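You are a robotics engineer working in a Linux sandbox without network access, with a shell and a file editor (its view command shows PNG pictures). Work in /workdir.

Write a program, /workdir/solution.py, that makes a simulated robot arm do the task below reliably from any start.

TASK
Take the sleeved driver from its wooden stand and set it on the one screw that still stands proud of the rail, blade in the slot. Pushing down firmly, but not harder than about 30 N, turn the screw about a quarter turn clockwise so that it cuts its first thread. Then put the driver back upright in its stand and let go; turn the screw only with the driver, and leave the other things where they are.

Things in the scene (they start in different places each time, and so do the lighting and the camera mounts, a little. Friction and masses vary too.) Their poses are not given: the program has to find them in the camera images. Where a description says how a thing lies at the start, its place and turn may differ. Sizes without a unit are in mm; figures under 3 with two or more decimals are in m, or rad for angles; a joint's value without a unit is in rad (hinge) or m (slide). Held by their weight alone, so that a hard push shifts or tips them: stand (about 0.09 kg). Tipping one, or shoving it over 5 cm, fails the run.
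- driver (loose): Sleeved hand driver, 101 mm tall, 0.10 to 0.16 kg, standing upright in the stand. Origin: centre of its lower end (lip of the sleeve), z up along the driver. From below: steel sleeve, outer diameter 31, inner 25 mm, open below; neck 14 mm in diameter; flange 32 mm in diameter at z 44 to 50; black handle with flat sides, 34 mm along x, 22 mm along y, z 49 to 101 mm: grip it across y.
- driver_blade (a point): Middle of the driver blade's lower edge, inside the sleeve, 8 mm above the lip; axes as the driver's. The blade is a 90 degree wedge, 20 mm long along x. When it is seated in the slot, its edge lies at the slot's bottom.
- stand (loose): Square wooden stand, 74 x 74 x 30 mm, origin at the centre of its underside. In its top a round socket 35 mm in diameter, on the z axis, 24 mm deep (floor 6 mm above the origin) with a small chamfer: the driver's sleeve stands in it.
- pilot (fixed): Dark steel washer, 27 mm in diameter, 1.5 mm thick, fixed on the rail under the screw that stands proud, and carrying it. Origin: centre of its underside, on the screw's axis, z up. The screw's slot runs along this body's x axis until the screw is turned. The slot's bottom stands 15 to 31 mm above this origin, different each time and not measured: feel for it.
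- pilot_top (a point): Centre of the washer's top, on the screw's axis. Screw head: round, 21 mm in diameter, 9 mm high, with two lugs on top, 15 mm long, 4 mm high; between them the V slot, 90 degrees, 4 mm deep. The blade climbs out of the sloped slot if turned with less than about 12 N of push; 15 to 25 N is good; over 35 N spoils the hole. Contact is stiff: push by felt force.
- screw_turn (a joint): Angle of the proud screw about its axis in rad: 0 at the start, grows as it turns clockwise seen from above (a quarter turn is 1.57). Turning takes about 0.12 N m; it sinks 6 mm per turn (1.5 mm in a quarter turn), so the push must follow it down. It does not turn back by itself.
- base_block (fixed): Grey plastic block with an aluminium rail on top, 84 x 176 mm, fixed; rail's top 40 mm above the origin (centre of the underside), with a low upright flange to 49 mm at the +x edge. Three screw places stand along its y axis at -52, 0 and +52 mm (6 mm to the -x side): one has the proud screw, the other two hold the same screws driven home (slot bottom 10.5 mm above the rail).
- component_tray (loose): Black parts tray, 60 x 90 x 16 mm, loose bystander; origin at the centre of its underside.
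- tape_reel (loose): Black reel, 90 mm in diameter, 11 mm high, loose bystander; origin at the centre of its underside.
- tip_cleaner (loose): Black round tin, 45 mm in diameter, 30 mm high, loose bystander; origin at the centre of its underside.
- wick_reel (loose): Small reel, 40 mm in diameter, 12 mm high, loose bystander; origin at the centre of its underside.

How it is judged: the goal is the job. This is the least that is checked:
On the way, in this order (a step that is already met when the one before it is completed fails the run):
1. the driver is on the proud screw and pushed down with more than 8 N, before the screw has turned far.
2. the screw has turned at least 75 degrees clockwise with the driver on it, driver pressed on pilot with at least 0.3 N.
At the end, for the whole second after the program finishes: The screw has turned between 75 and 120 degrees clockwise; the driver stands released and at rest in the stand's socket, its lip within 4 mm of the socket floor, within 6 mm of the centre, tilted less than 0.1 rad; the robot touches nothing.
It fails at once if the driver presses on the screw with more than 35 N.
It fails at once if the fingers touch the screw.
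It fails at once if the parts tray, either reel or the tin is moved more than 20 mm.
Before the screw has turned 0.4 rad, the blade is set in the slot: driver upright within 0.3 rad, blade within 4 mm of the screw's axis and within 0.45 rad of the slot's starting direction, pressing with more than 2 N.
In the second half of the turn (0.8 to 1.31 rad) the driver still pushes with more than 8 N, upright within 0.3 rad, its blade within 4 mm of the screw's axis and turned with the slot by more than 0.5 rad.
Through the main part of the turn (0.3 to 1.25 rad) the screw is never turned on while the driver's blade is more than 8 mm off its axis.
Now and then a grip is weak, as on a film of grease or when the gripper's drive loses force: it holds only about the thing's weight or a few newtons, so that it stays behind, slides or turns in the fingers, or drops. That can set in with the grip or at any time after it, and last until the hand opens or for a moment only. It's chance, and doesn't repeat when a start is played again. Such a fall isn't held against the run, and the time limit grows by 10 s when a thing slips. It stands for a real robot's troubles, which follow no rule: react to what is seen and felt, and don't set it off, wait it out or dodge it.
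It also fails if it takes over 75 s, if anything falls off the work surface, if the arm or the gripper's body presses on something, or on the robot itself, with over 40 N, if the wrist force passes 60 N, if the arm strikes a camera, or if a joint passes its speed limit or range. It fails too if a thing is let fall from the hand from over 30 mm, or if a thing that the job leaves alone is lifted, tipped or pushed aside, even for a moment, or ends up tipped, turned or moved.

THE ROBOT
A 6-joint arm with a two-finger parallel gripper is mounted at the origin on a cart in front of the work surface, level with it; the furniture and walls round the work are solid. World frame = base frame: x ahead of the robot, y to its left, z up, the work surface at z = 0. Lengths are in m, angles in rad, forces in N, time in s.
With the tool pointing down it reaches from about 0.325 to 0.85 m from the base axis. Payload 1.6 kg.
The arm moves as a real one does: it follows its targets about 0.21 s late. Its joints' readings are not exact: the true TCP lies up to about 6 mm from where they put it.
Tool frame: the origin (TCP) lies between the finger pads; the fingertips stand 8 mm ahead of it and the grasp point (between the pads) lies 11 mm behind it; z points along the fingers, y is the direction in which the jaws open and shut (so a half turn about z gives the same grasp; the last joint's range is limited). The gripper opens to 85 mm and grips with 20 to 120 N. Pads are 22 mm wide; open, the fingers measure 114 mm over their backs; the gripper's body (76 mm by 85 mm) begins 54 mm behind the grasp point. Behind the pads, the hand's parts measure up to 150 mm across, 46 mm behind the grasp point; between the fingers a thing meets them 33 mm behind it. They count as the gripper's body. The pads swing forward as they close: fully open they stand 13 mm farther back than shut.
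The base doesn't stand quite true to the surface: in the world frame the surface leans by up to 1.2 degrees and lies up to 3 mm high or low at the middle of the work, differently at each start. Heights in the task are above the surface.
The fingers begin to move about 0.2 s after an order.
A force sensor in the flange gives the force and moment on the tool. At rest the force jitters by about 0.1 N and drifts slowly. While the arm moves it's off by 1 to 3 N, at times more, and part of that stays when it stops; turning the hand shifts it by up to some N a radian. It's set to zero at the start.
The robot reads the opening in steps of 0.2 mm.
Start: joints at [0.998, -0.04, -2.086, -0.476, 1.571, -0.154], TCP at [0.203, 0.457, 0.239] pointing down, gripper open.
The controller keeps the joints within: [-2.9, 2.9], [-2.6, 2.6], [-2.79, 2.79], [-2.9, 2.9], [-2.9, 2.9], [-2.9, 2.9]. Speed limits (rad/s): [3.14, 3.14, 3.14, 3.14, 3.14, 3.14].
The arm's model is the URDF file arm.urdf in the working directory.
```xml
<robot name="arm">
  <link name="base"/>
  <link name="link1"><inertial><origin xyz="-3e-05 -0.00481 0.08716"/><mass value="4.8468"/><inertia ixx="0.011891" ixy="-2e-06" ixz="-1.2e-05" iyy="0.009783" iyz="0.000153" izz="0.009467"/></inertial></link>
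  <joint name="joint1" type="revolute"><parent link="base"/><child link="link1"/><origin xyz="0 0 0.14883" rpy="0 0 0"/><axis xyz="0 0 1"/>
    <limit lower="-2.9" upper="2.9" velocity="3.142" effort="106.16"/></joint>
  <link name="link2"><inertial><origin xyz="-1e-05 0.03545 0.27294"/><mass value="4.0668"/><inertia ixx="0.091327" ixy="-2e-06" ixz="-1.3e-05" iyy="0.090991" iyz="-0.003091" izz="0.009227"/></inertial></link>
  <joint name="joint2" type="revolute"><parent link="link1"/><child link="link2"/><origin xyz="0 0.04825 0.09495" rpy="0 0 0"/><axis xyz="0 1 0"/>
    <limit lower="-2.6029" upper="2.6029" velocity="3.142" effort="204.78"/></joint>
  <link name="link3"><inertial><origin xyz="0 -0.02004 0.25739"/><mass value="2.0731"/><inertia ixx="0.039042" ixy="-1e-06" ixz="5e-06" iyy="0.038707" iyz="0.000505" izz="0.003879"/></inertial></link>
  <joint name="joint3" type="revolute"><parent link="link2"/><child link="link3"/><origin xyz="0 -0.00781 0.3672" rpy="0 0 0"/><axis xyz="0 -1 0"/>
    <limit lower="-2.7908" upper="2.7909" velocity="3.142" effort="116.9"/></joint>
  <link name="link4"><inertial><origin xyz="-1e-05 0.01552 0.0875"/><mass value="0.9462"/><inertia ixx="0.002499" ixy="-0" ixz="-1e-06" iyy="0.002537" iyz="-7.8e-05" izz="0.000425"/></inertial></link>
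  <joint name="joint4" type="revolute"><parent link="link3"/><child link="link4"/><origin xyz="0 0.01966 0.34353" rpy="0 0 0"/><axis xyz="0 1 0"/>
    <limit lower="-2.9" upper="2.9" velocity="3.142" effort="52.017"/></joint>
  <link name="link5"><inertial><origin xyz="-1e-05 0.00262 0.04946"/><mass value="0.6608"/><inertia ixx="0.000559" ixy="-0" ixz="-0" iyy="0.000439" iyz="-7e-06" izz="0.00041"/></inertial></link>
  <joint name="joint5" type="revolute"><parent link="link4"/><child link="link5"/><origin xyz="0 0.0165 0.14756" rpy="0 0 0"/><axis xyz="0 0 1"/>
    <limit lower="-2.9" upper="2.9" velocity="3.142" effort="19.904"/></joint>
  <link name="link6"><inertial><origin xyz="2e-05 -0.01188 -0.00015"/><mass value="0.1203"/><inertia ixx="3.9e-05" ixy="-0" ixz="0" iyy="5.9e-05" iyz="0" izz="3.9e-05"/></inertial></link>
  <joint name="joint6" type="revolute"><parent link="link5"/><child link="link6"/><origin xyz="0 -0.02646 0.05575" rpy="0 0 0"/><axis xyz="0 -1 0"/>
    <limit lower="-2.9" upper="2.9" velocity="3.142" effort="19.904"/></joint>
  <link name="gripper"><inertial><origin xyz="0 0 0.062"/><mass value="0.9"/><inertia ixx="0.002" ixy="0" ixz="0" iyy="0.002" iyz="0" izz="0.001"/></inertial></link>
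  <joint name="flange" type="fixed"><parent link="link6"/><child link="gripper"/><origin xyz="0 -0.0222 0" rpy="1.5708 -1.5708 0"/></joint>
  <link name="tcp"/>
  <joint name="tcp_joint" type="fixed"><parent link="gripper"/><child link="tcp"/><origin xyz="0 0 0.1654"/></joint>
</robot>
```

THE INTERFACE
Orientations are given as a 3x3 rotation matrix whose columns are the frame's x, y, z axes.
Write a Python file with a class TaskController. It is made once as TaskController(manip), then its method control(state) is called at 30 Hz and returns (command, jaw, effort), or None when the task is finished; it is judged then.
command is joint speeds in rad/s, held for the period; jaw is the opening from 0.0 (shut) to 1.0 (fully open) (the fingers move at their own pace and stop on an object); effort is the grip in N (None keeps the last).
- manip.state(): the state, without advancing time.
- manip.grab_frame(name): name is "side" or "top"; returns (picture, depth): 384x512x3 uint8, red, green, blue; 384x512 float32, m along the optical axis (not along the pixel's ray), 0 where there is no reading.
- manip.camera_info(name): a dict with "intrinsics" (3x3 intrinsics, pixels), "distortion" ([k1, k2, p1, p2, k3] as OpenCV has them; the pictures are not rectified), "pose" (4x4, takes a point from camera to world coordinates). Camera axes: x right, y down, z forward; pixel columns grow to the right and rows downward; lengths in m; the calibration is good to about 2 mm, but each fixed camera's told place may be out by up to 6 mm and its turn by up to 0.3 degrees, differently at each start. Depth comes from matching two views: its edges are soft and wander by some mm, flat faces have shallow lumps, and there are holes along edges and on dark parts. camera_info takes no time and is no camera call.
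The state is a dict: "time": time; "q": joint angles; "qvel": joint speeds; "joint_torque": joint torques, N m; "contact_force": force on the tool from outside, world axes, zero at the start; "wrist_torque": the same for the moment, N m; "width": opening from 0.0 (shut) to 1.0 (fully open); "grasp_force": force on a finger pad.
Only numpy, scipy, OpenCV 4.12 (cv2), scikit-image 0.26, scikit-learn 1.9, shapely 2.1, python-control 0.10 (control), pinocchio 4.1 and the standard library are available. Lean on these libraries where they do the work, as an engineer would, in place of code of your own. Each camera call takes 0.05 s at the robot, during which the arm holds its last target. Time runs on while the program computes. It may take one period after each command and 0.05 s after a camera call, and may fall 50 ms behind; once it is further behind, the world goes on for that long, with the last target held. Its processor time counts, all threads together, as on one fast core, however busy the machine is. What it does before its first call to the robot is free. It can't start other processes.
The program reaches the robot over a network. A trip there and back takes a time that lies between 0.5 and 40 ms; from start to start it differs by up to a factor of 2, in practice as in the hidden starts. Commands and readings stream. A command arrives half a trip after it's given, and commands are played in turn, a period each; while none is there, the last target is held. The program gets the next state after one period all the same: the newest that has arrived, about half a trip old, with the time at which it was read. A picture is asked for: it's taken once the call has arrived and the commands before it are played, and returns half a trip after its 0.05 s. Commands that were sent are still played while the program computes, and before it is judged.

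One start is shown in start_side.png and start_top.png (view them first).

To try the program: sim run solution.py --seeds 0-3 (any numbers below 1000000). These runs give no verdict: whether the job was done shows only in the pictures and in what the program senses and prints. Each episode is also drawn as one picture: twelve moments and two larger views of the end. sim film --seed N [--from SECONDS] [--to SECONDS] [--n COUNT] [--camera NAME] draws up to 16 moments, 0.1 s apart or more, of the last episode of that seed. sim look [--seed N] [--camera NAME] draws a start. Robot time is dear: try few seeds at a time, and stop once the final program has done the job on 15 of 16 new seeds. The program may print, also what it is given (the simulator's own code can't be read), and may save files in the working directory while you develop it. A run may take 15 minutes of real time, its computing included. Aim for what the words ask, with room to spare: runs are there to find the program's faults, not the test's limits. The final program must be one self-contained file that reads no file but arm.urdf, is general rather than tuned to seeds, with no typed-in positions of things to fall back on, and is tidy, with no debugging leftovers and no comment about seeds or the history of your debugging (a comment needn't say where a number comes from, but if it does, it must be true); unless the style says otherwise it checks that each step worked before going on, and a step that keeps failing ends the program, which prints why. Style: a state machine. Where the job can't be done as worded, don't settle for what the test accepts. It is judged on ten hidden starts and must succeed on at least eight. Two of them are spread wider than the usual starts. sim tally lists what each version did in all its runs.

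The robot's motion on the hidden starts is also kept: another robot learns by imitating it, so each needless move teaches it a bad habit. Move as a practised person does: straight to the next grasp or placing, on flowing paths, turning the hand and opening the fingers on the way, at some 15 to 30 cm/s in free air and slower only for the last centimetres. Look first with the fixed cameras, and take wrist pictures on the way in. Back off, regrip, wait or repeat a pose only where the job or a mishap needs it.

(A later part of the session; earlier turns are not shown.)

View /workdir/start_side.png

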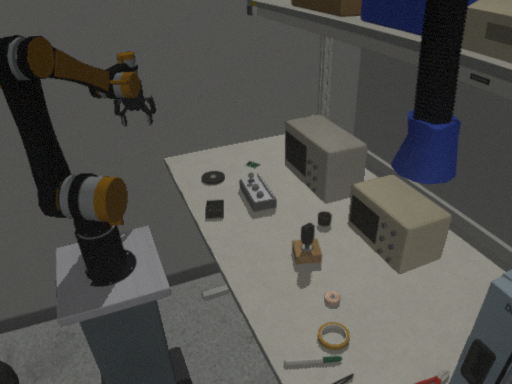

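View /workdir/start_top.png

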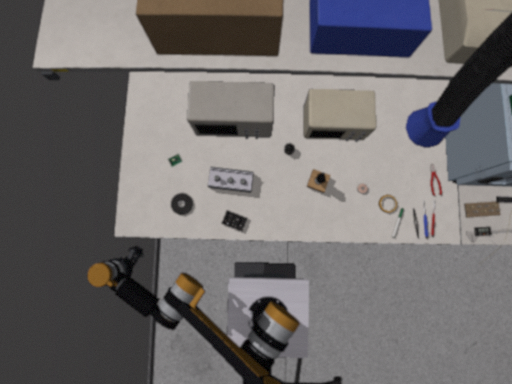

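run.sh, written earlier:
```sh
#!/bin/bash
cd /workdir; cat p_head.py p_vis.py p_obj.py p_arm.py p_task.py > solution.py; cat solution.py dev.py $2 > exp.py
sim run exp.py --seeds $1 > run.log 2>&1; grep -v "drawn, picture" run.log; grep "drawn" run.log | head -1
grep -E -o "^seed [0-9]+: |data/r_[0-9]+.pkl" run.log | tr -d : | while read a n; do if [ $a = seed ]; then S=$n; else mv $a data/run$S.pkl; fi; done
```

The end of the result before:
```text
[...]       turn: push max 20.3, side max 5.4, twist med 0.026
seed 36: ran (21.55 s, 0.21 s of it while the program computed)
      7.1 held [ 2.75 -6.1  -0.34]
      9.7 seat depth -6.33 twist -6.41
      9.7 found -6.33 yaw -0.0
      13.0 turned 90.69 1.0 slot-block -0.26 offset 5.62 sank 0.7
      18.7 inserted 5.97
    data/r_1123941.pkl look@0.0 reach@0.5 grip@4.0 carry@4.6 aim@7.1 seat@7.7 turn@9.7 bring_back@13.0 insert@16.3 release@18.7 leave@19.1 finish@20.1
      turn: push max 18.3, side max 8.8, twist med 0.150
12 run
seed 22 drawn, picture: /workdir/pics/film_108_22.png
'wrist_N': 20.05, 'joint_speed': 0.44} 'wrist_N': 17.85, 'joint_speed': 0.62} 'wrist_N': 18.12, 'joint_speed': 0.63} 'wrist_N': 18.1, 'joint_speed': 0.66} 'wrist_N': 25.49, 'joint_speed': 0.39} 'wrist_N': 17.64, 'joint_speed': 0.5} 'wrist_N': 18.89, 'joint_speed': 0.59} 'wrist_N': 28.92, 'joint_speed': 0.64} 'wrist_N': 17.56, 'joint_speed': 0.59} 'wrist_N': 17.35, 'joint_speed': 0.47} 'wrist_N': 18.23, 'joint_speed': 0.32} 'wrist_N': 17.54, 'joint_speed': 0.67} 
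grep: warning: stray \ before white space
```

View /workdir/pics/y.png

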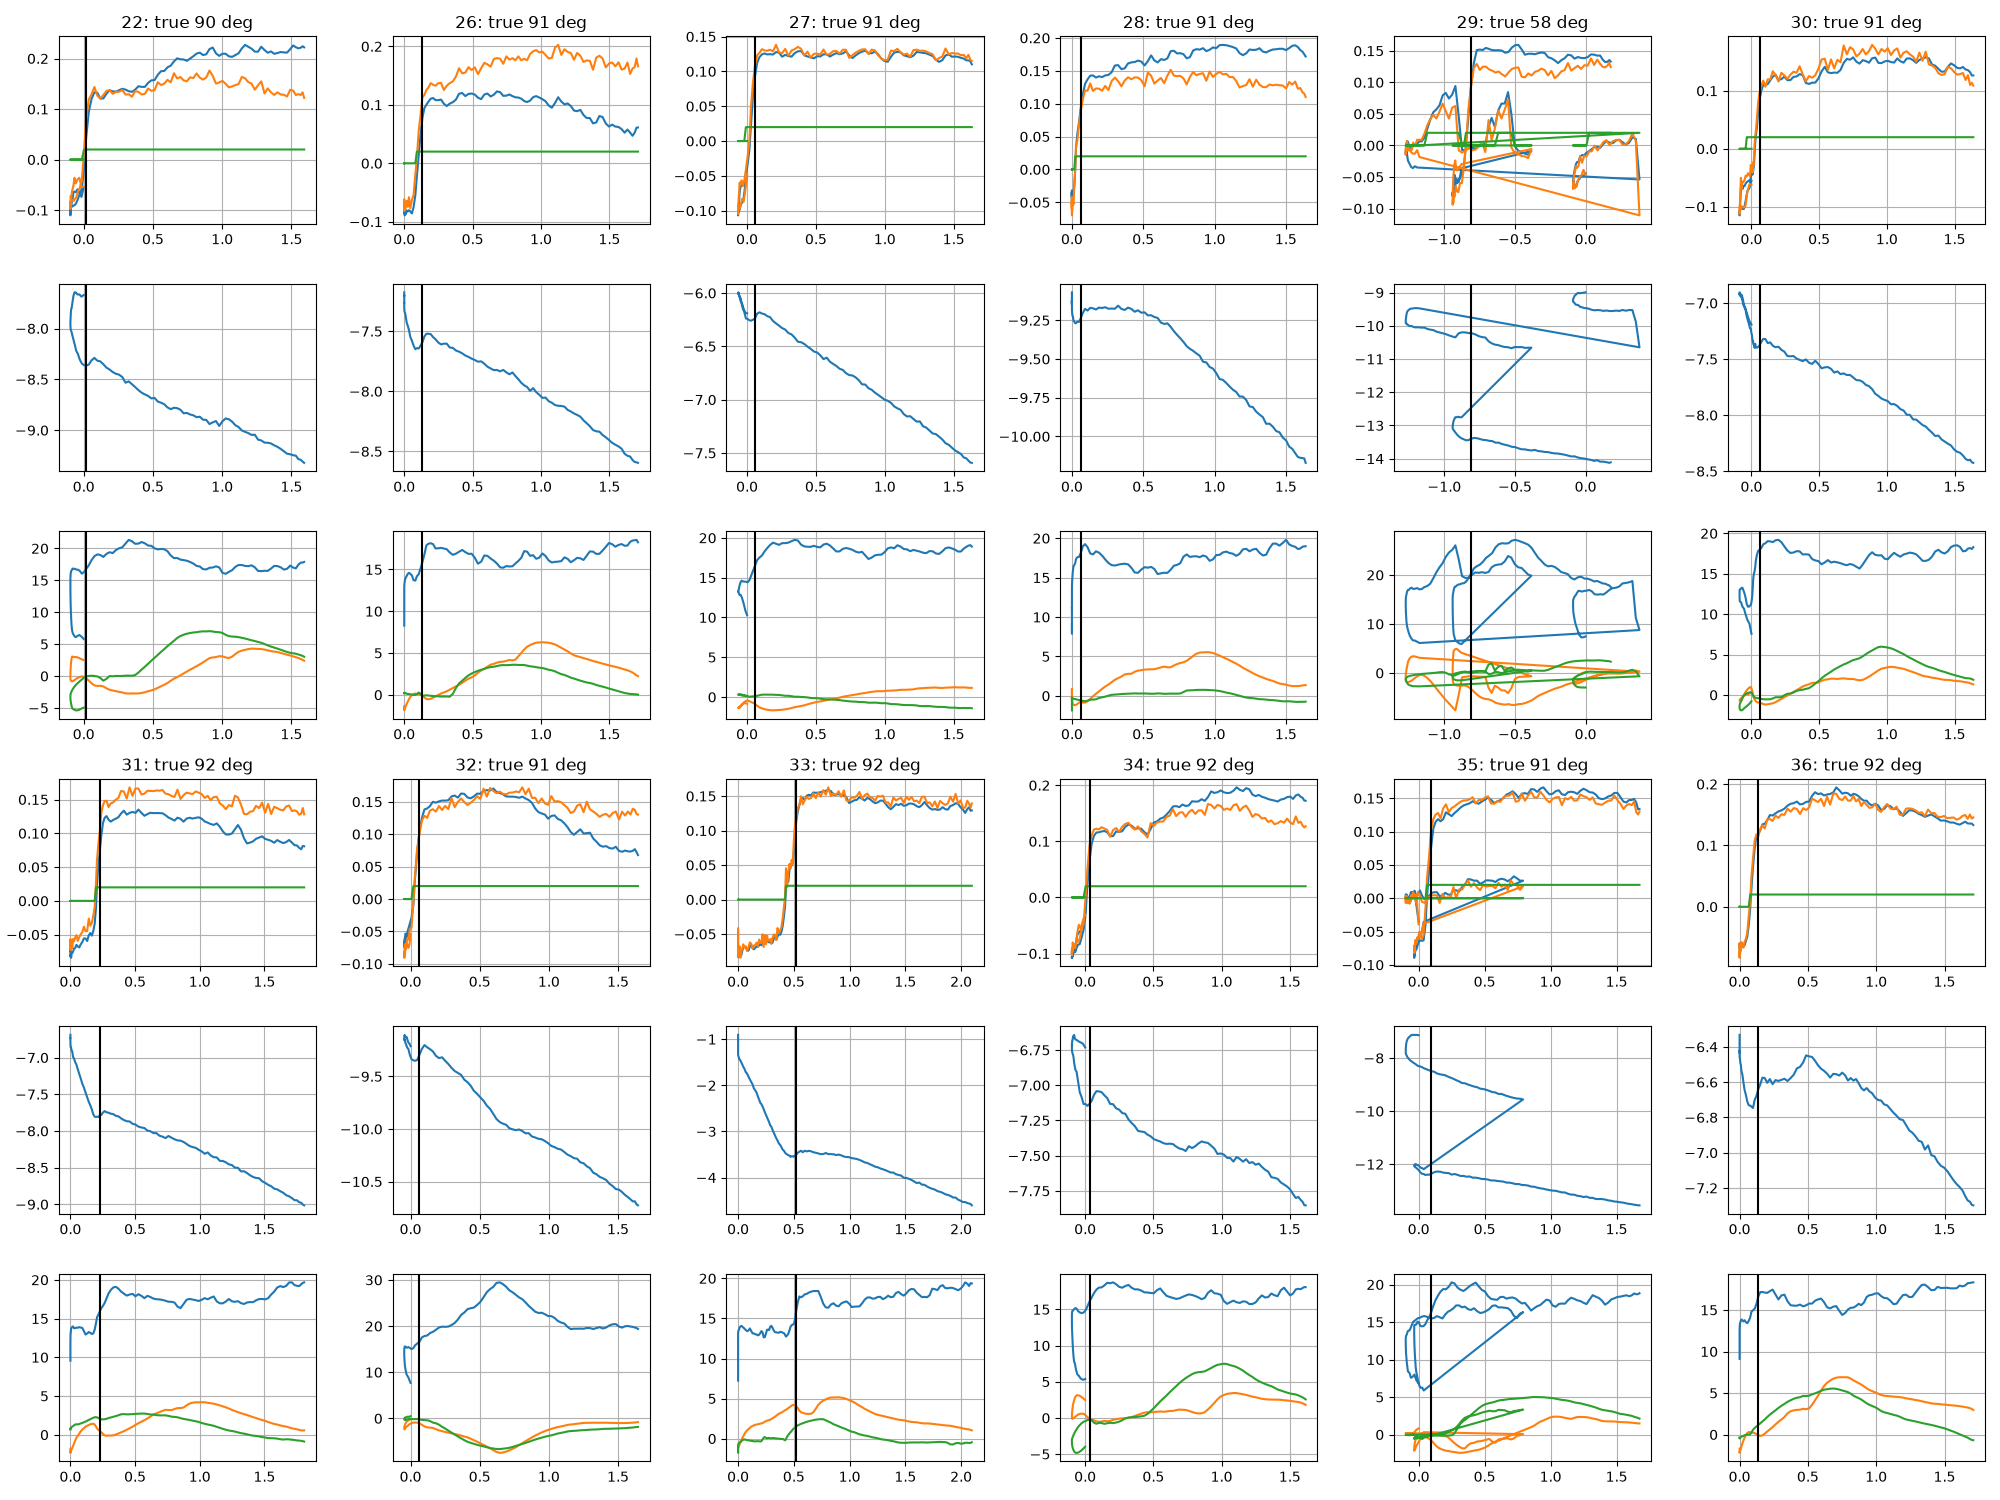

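```bash
cd /workdir && cat p_head.py p_arm.py && cat dev.py run.sh
```

```bash
cd /workdir && cat p_task.py
```

```bash
cd /workdir && cat p_vis.py p_obj.py
```

```bash
cd /workdir && cat pl.py py.py ev.py; ls data | head -100; sim tally | tail -30
```

```text
"""Take the sleeved driver from its stand, turn the proud screw a quarter turn, put it back."""
from collections import Counter, deque
from copy import copy

import cv2
import numpy as np
import pinocchio as pin
from scipy import ndimage, special

cv2.setNumThreads(1)

DT = 1 / 30
MM = 1e-3


class Failure(Exception):
    """A step cannot be completed; the message says why."""


def rot_z(angle):
    c, s = np.cos(angle), np.sin(angle)
    return np.array([[c, -s, 0.0], [s, c, 0.0], [0.0, 0.0, 1.0]])


def wrap_half(angle):
    """The angle modulo a half turn, in [-pi/2, pi/2)."""
    return (angle + np.pi / 2) % np.pi - np.pi / 2


def frame_on(normal):
    """Rotation that tilts the z axis onto the normal."""
    return pin.Quaternion.FromTwoVectors(np.array([0.0, 0.0, 1.0]), normal).matrix()


# ---------------------------------------------------------------- motion

POINT_DOWN = np.diag([1.0, -1.0, -1.0])
CRUISE = 0.28      # m/s
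TURN_CRUISE = 1.6  # rad/s
NEAREST = 0.36     # m from the base axis that a path may pass
WRIST_LIMIT = 2.85
RAMP = 0.6         # s to reach the cruising speed


def travel_time(change):
    cruising = max(np.linalg.norm(change[:3]) / CRUISE, abs(change[3]) / TURN_CRUISE)
    return cruising + RAMP if cruising > RAMP else max(2 * np.sqrt(cruising * RAMP), 0.3)


class Arm:
    """Steers the tool by poses (x, y, z, yaw) in the surface's frame; unless pitched, it points square at it."""

    def __init__(self):
        self.model = pin.buildModelFromUrdf("arm.urdf")
        self.data = self.model.createData()
        self.tcp = self.model.getFrameId("tcp")

    def begin(self, q, surface):
        self.surface = pin.SE3(surface)
        self.q = np.array(q)
        here = self.placement(q)
        self.target = np.r_[here.translation, np.arctan2(here.rotation[1, 0], here.rotation[0, 0])]
        self.lean = pin.log3(here.rotation @ (rot_z(self.target[3]) @ POINT_DOWN).T)
        self.strokes = []
        self.pitching = (0.0, 0.0, 0.0, 1.0)
        self.clock, self.velocity = 0.0, np.zeros(4)

    def placement(self, q):
        pin.framesForwardKinematics(self.model, self.data, q)
        return self.surface.actInv(self.data.oMf[self.tcp])

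    def measure(self, q):
        here = self.placement(q)
        yaw = np.arctan2(here.rotation[1, 0], here.rotation[0, 0])
        return np.r_[here.translation, self.target[3] + 2 * wrap_half((yaw - self.target[3]) / 2)]

    def solve(self, pose, pitch, q):
        goal = pin.exp3(self.lean) @ rot_z(pose[3]) @ pin.rpy.rotate("y", pitch) @ POINT_DOWN
        for _ in range(3):
            here = self.placement(q)
            error = np.r_[here.rotation.T @ (pose[:3] - here.translation), pin.log3(here.rotation.T @ goal)]
            jacobian = pin.computeFrameJacobian(self.model, self.data, q, self.tcp, pin.LOCAL)
            q = q + np.linalg.solve(jacobian.T @ jacobian + 1e-6 * np.eye(6), jacobian.T @ error)
        return q

    def joints_at(self, pose, pitch=0.0):
        q = self.q
        for share in np.linspace(0.1, 1.0, 10):
            q = self.solve(self.target + share * (pose - self.target), share * pitch, q)
        return q

    def pitch(self):
        first, last, *when = self.pitching
        return first + (last - first) * self.progress(*when)

    def pitch_to(self, angle, duration, delay=0.0):
        """Swing the tool about the jaws' axis."""
        self.pitching = (self.pitch(), angle, self.clock + delay, duration)
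        self.stroke(np.zeros(4), duration, delay)

    def stroke(self, change, duration, delay=0.0):
        """Add a smooth move; moves that overlap in time blend into one flowing path."""
        self.strokes.append((np.array(change, float), self.clock + delay, duration))

    def progress(self, start, duration):
        """Share of a move that is done: its speed swells, holds and fades."""
        ramp = min(RAMP, duration / 2)
        t = min(max(self.clock - start, 0.0), duration)

        def swell(u):
            return u - ramp / 2 if u > ramp else u / 2 - ramp / (2 * np.pi) * np.sin(np.pi * u / ramp)

        return swell(t) / (duration - ramp) if t < duration / 2 else 1 - swell(duration - t) / (duration - ramp)

    def goal(self):
        """Where the moves under way will end."""
        return self.target + sum(change * (1 - self.progress(*when)) for change, *when in self.strokes)

    def halt(self):
        """Drop the moves under way and coast to a stop."""
        self.strokes = []
        self.stroke(self.velocity * 0.2, 0.4, -0.2)

    def step(self):
        """Advance one period and give the joint speeds."""
        goal = self.goal()
        self.clock += DT
        self.strokes = [s for s in self.strokes if s[1] + s[2] > self.clock]
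        self.velocity = (goal - self.goal()) / DT
        self.target = self.target + self.velocity * DT
        self.lean *= 0.9
        speeds = (self.solve(self.target, self.pitch(), self.q) - self.q) / DT
        speeds /= max(1.0, np.abs(speeds).max() / 2.5)
        self.q = self.q + speeds * DT
        if np.any(np.abs(self.q) > self.model.upperPositionLimit - 0.01):
            raise Failure("a joint has come to the end of its range")
        return speeds


class Touch:
    """The wrist sensor, less its offsets: the push along the tool, the side force and the twist."""

    LEVER = 0.245  # m from the sensor to the driver's lip

    def __init__(self, surface):
        self.axes = surface[:3, :3]
        self.zero, self.drift = np.zeros(6), np.zeros((2, 3))
        self.zero_yaw = 0.0
        self.recent = deque(maxlen=6)
        self.free_air = []

    def update(self, state, yaw):
        self.yaw = yaw
        self.recent.append(np.r_[state["wrist_torque"] @ self.axes, state["contact_force"] @ self.axes])
        reading = np.mean(list(self.recent)[-2:], 0) - self.zero
        reading[:3] -= self.harmonics(yaw) @ self.drift
        self.side = np.array([-reading[1], reading[0]]) / self.LEVER  # steadier than the force reading
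        self.twist, self.push = reading[2], reading[5]

    def toward_contact(self):
        """Level direction from the driver's axis to where its lip is pressed; holds at the yaw of the last tare."""
        reading = np.mean(self.recent, 0) - self.zero
        offset = np.array([-reading[1], reading[0]]) - self.LEVER * reading[3:5]
        return offset / (np.linalg.norm(offset) + 1e-9)

    def harmonics(self, yaw):
        return np.stack([np.sin(yaw - self.zero_yaw), np.cos(yaw - self.zero_yaw) - 1], -1)

    def learn(self):
        """Remember the present moments as ones that no contact causes."""
        self.free_air.append(np.r_[self.yaw, self.recent[-1][:3]])

    def tare(self):
        """Zero in free air, and fit how the moments' offsets swing with the hand's yaw."""
        self.zero, self.zero_yaw = np.mean(self.recent, 0), self.yaw
        samples = np.array(self.free_air)
        basis = self.harmonics(samples[:, 0])
        basis -= basis.mean(0)
        self.drift = np.linalg.solve(basis.T @ basis + 0.3 * np.eye(2), basis.T @ samples[:, 1:])
        self.side, self.twist, self.push = np.zeros(2), 0.0, 0.0


class Bite:
    """Follows how far the screw has turned from steps in the twist, since its offset wanders with yaw."""

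    WINDOW = 0.14  # rad of the hand's turn over which a step is looked for
    STEP = 0.055   # N m

    def __init__(self):
        self.engaged, self.turned = False, 0.0
        self.trail = []

    def update(self, yaw, twist):
        if self.engaged:
            self.turned += self.trail[-1][0] - yaw
        self.trail = [s for s in self.trail if s[0] - yaw < self.WINDOW] + [(yaw, twist)]
        yaws, twists = np.array(self.trail).T
        if twist - twists.min() > self.STEP and self.turned < 0.35:
            halfway = yaws[twists < twist - self.STEP / 2][-1]
            self.engaged, self.turned = True, halfway - yaw
        elif twists.max() - twist > 1.3 * self.STEP:
            self.engaged = False


import pickle
_Base=TaskController
np.set_printoptions(precision=2,suppress=True,linewidth=170)
class TaskController(_Base):
    def __init__(s,m):
        s.log=[]; s.pics=[]; _Base.__init__(s,m)
        for v in (s.side,s.top):
            def g(n,v=v,o=v.grab):
                o(n); s.pics.append((v.name,s.name,s.state['time'],v.image.astype(np.float16),v.depth.astype(np.float32),getattr(s,'pose',None)))
            v.grab=g
    def note(s,*a): print('  %.1f'%s.state['time'],*[np.round(np.asarray(x,float),2) if not isinstance(x,str) else x for x in a])
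    def control(s,st):
        try: r=_Base.control(s,st)
        except Exception:
            import traceback; print('CRASH',traceback.format_exc()[-500:]); r=None
        if s.touch and hasattr(s,'pose'):
            s.log.append(dict(st,tag=s.name,tg=s.arm.target.copy(),p=s.pose,push=s.touch.push,side=s.touch.side,twist=s.touch.twist,jaw=s.jaw,turned=s.bite.turned if hasattr(s,'bite') else 0,eng=hasattr(s,'bite') and s.bite.engaged,rl=getattr(s,'tcp_height',.065)))
        if r is None or st['time']>72 and not hasattr(s,'dumped'):
            s.dumped=1; n='data/r_%d.pkl'%(s.side.surface[2,3]*1e8%1e7); L=s.log
            seq=[(l['tag'],round(l['time'],1)) for i,l in enumerate(L) if i==0 or l['tag']!=L[i-1]['tag']]
            print(n,' '.join('%s@%s'%x for x in seq))
            tr=[l for l in L if l['tag']=='turn']
            if tr: print('  turn: push max %.1f, side max %.1f, twist med %.3f'%(max(l['push'] for l in tr),max(np.linalg.norm(l['side']) for l in tr),np.median([l['twist'] for l in tr])))
            H=[l for l in L if l['tag'] in('carry','aim','seat','find_slot','turn','bring_back','insert')]
            if H: print('  held: width %.1f..%.1f force %.0f..%.0f'%(min(l['width'] for l in H)*85,max(l['width'] for l in H)*85,min(l['grasp_force'] for l in H),max(l['grasp_force'] for l in H)))
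            meta={k:v for k,v in s.__dict__.items() if isinstance(v,(float,np.ndarray,np.floating)) and k!='background'}
            pickle.dump(dict(log=L,pics=s.pics,meta=meta,poses={v.name:v.pose for v in(s.side,s.top)},info={c:s.manip.camera_info(c) for c in('side','top')}),open(n,'wb'))
        return r
#!/bin/bash
cd /workdir; cat p_head.py p_vis.py p_obj.py p_arm.py p_task.py > solution.py; cat solution.py dev.py $2 > exp.py
sim run exp.py --seeds $1 > run.log 2>&1; grep -v "drawn, picture" run.log; grep "drawn" run.log | head -1
grep -E -o "^seed [0-9]+: |data/r_[0-9]+.pkl" run.log | tr -d : | while read a n; do if [ $a = seed ]; then S=$n; else mv $a data/run$S.pkl; fi; done
```

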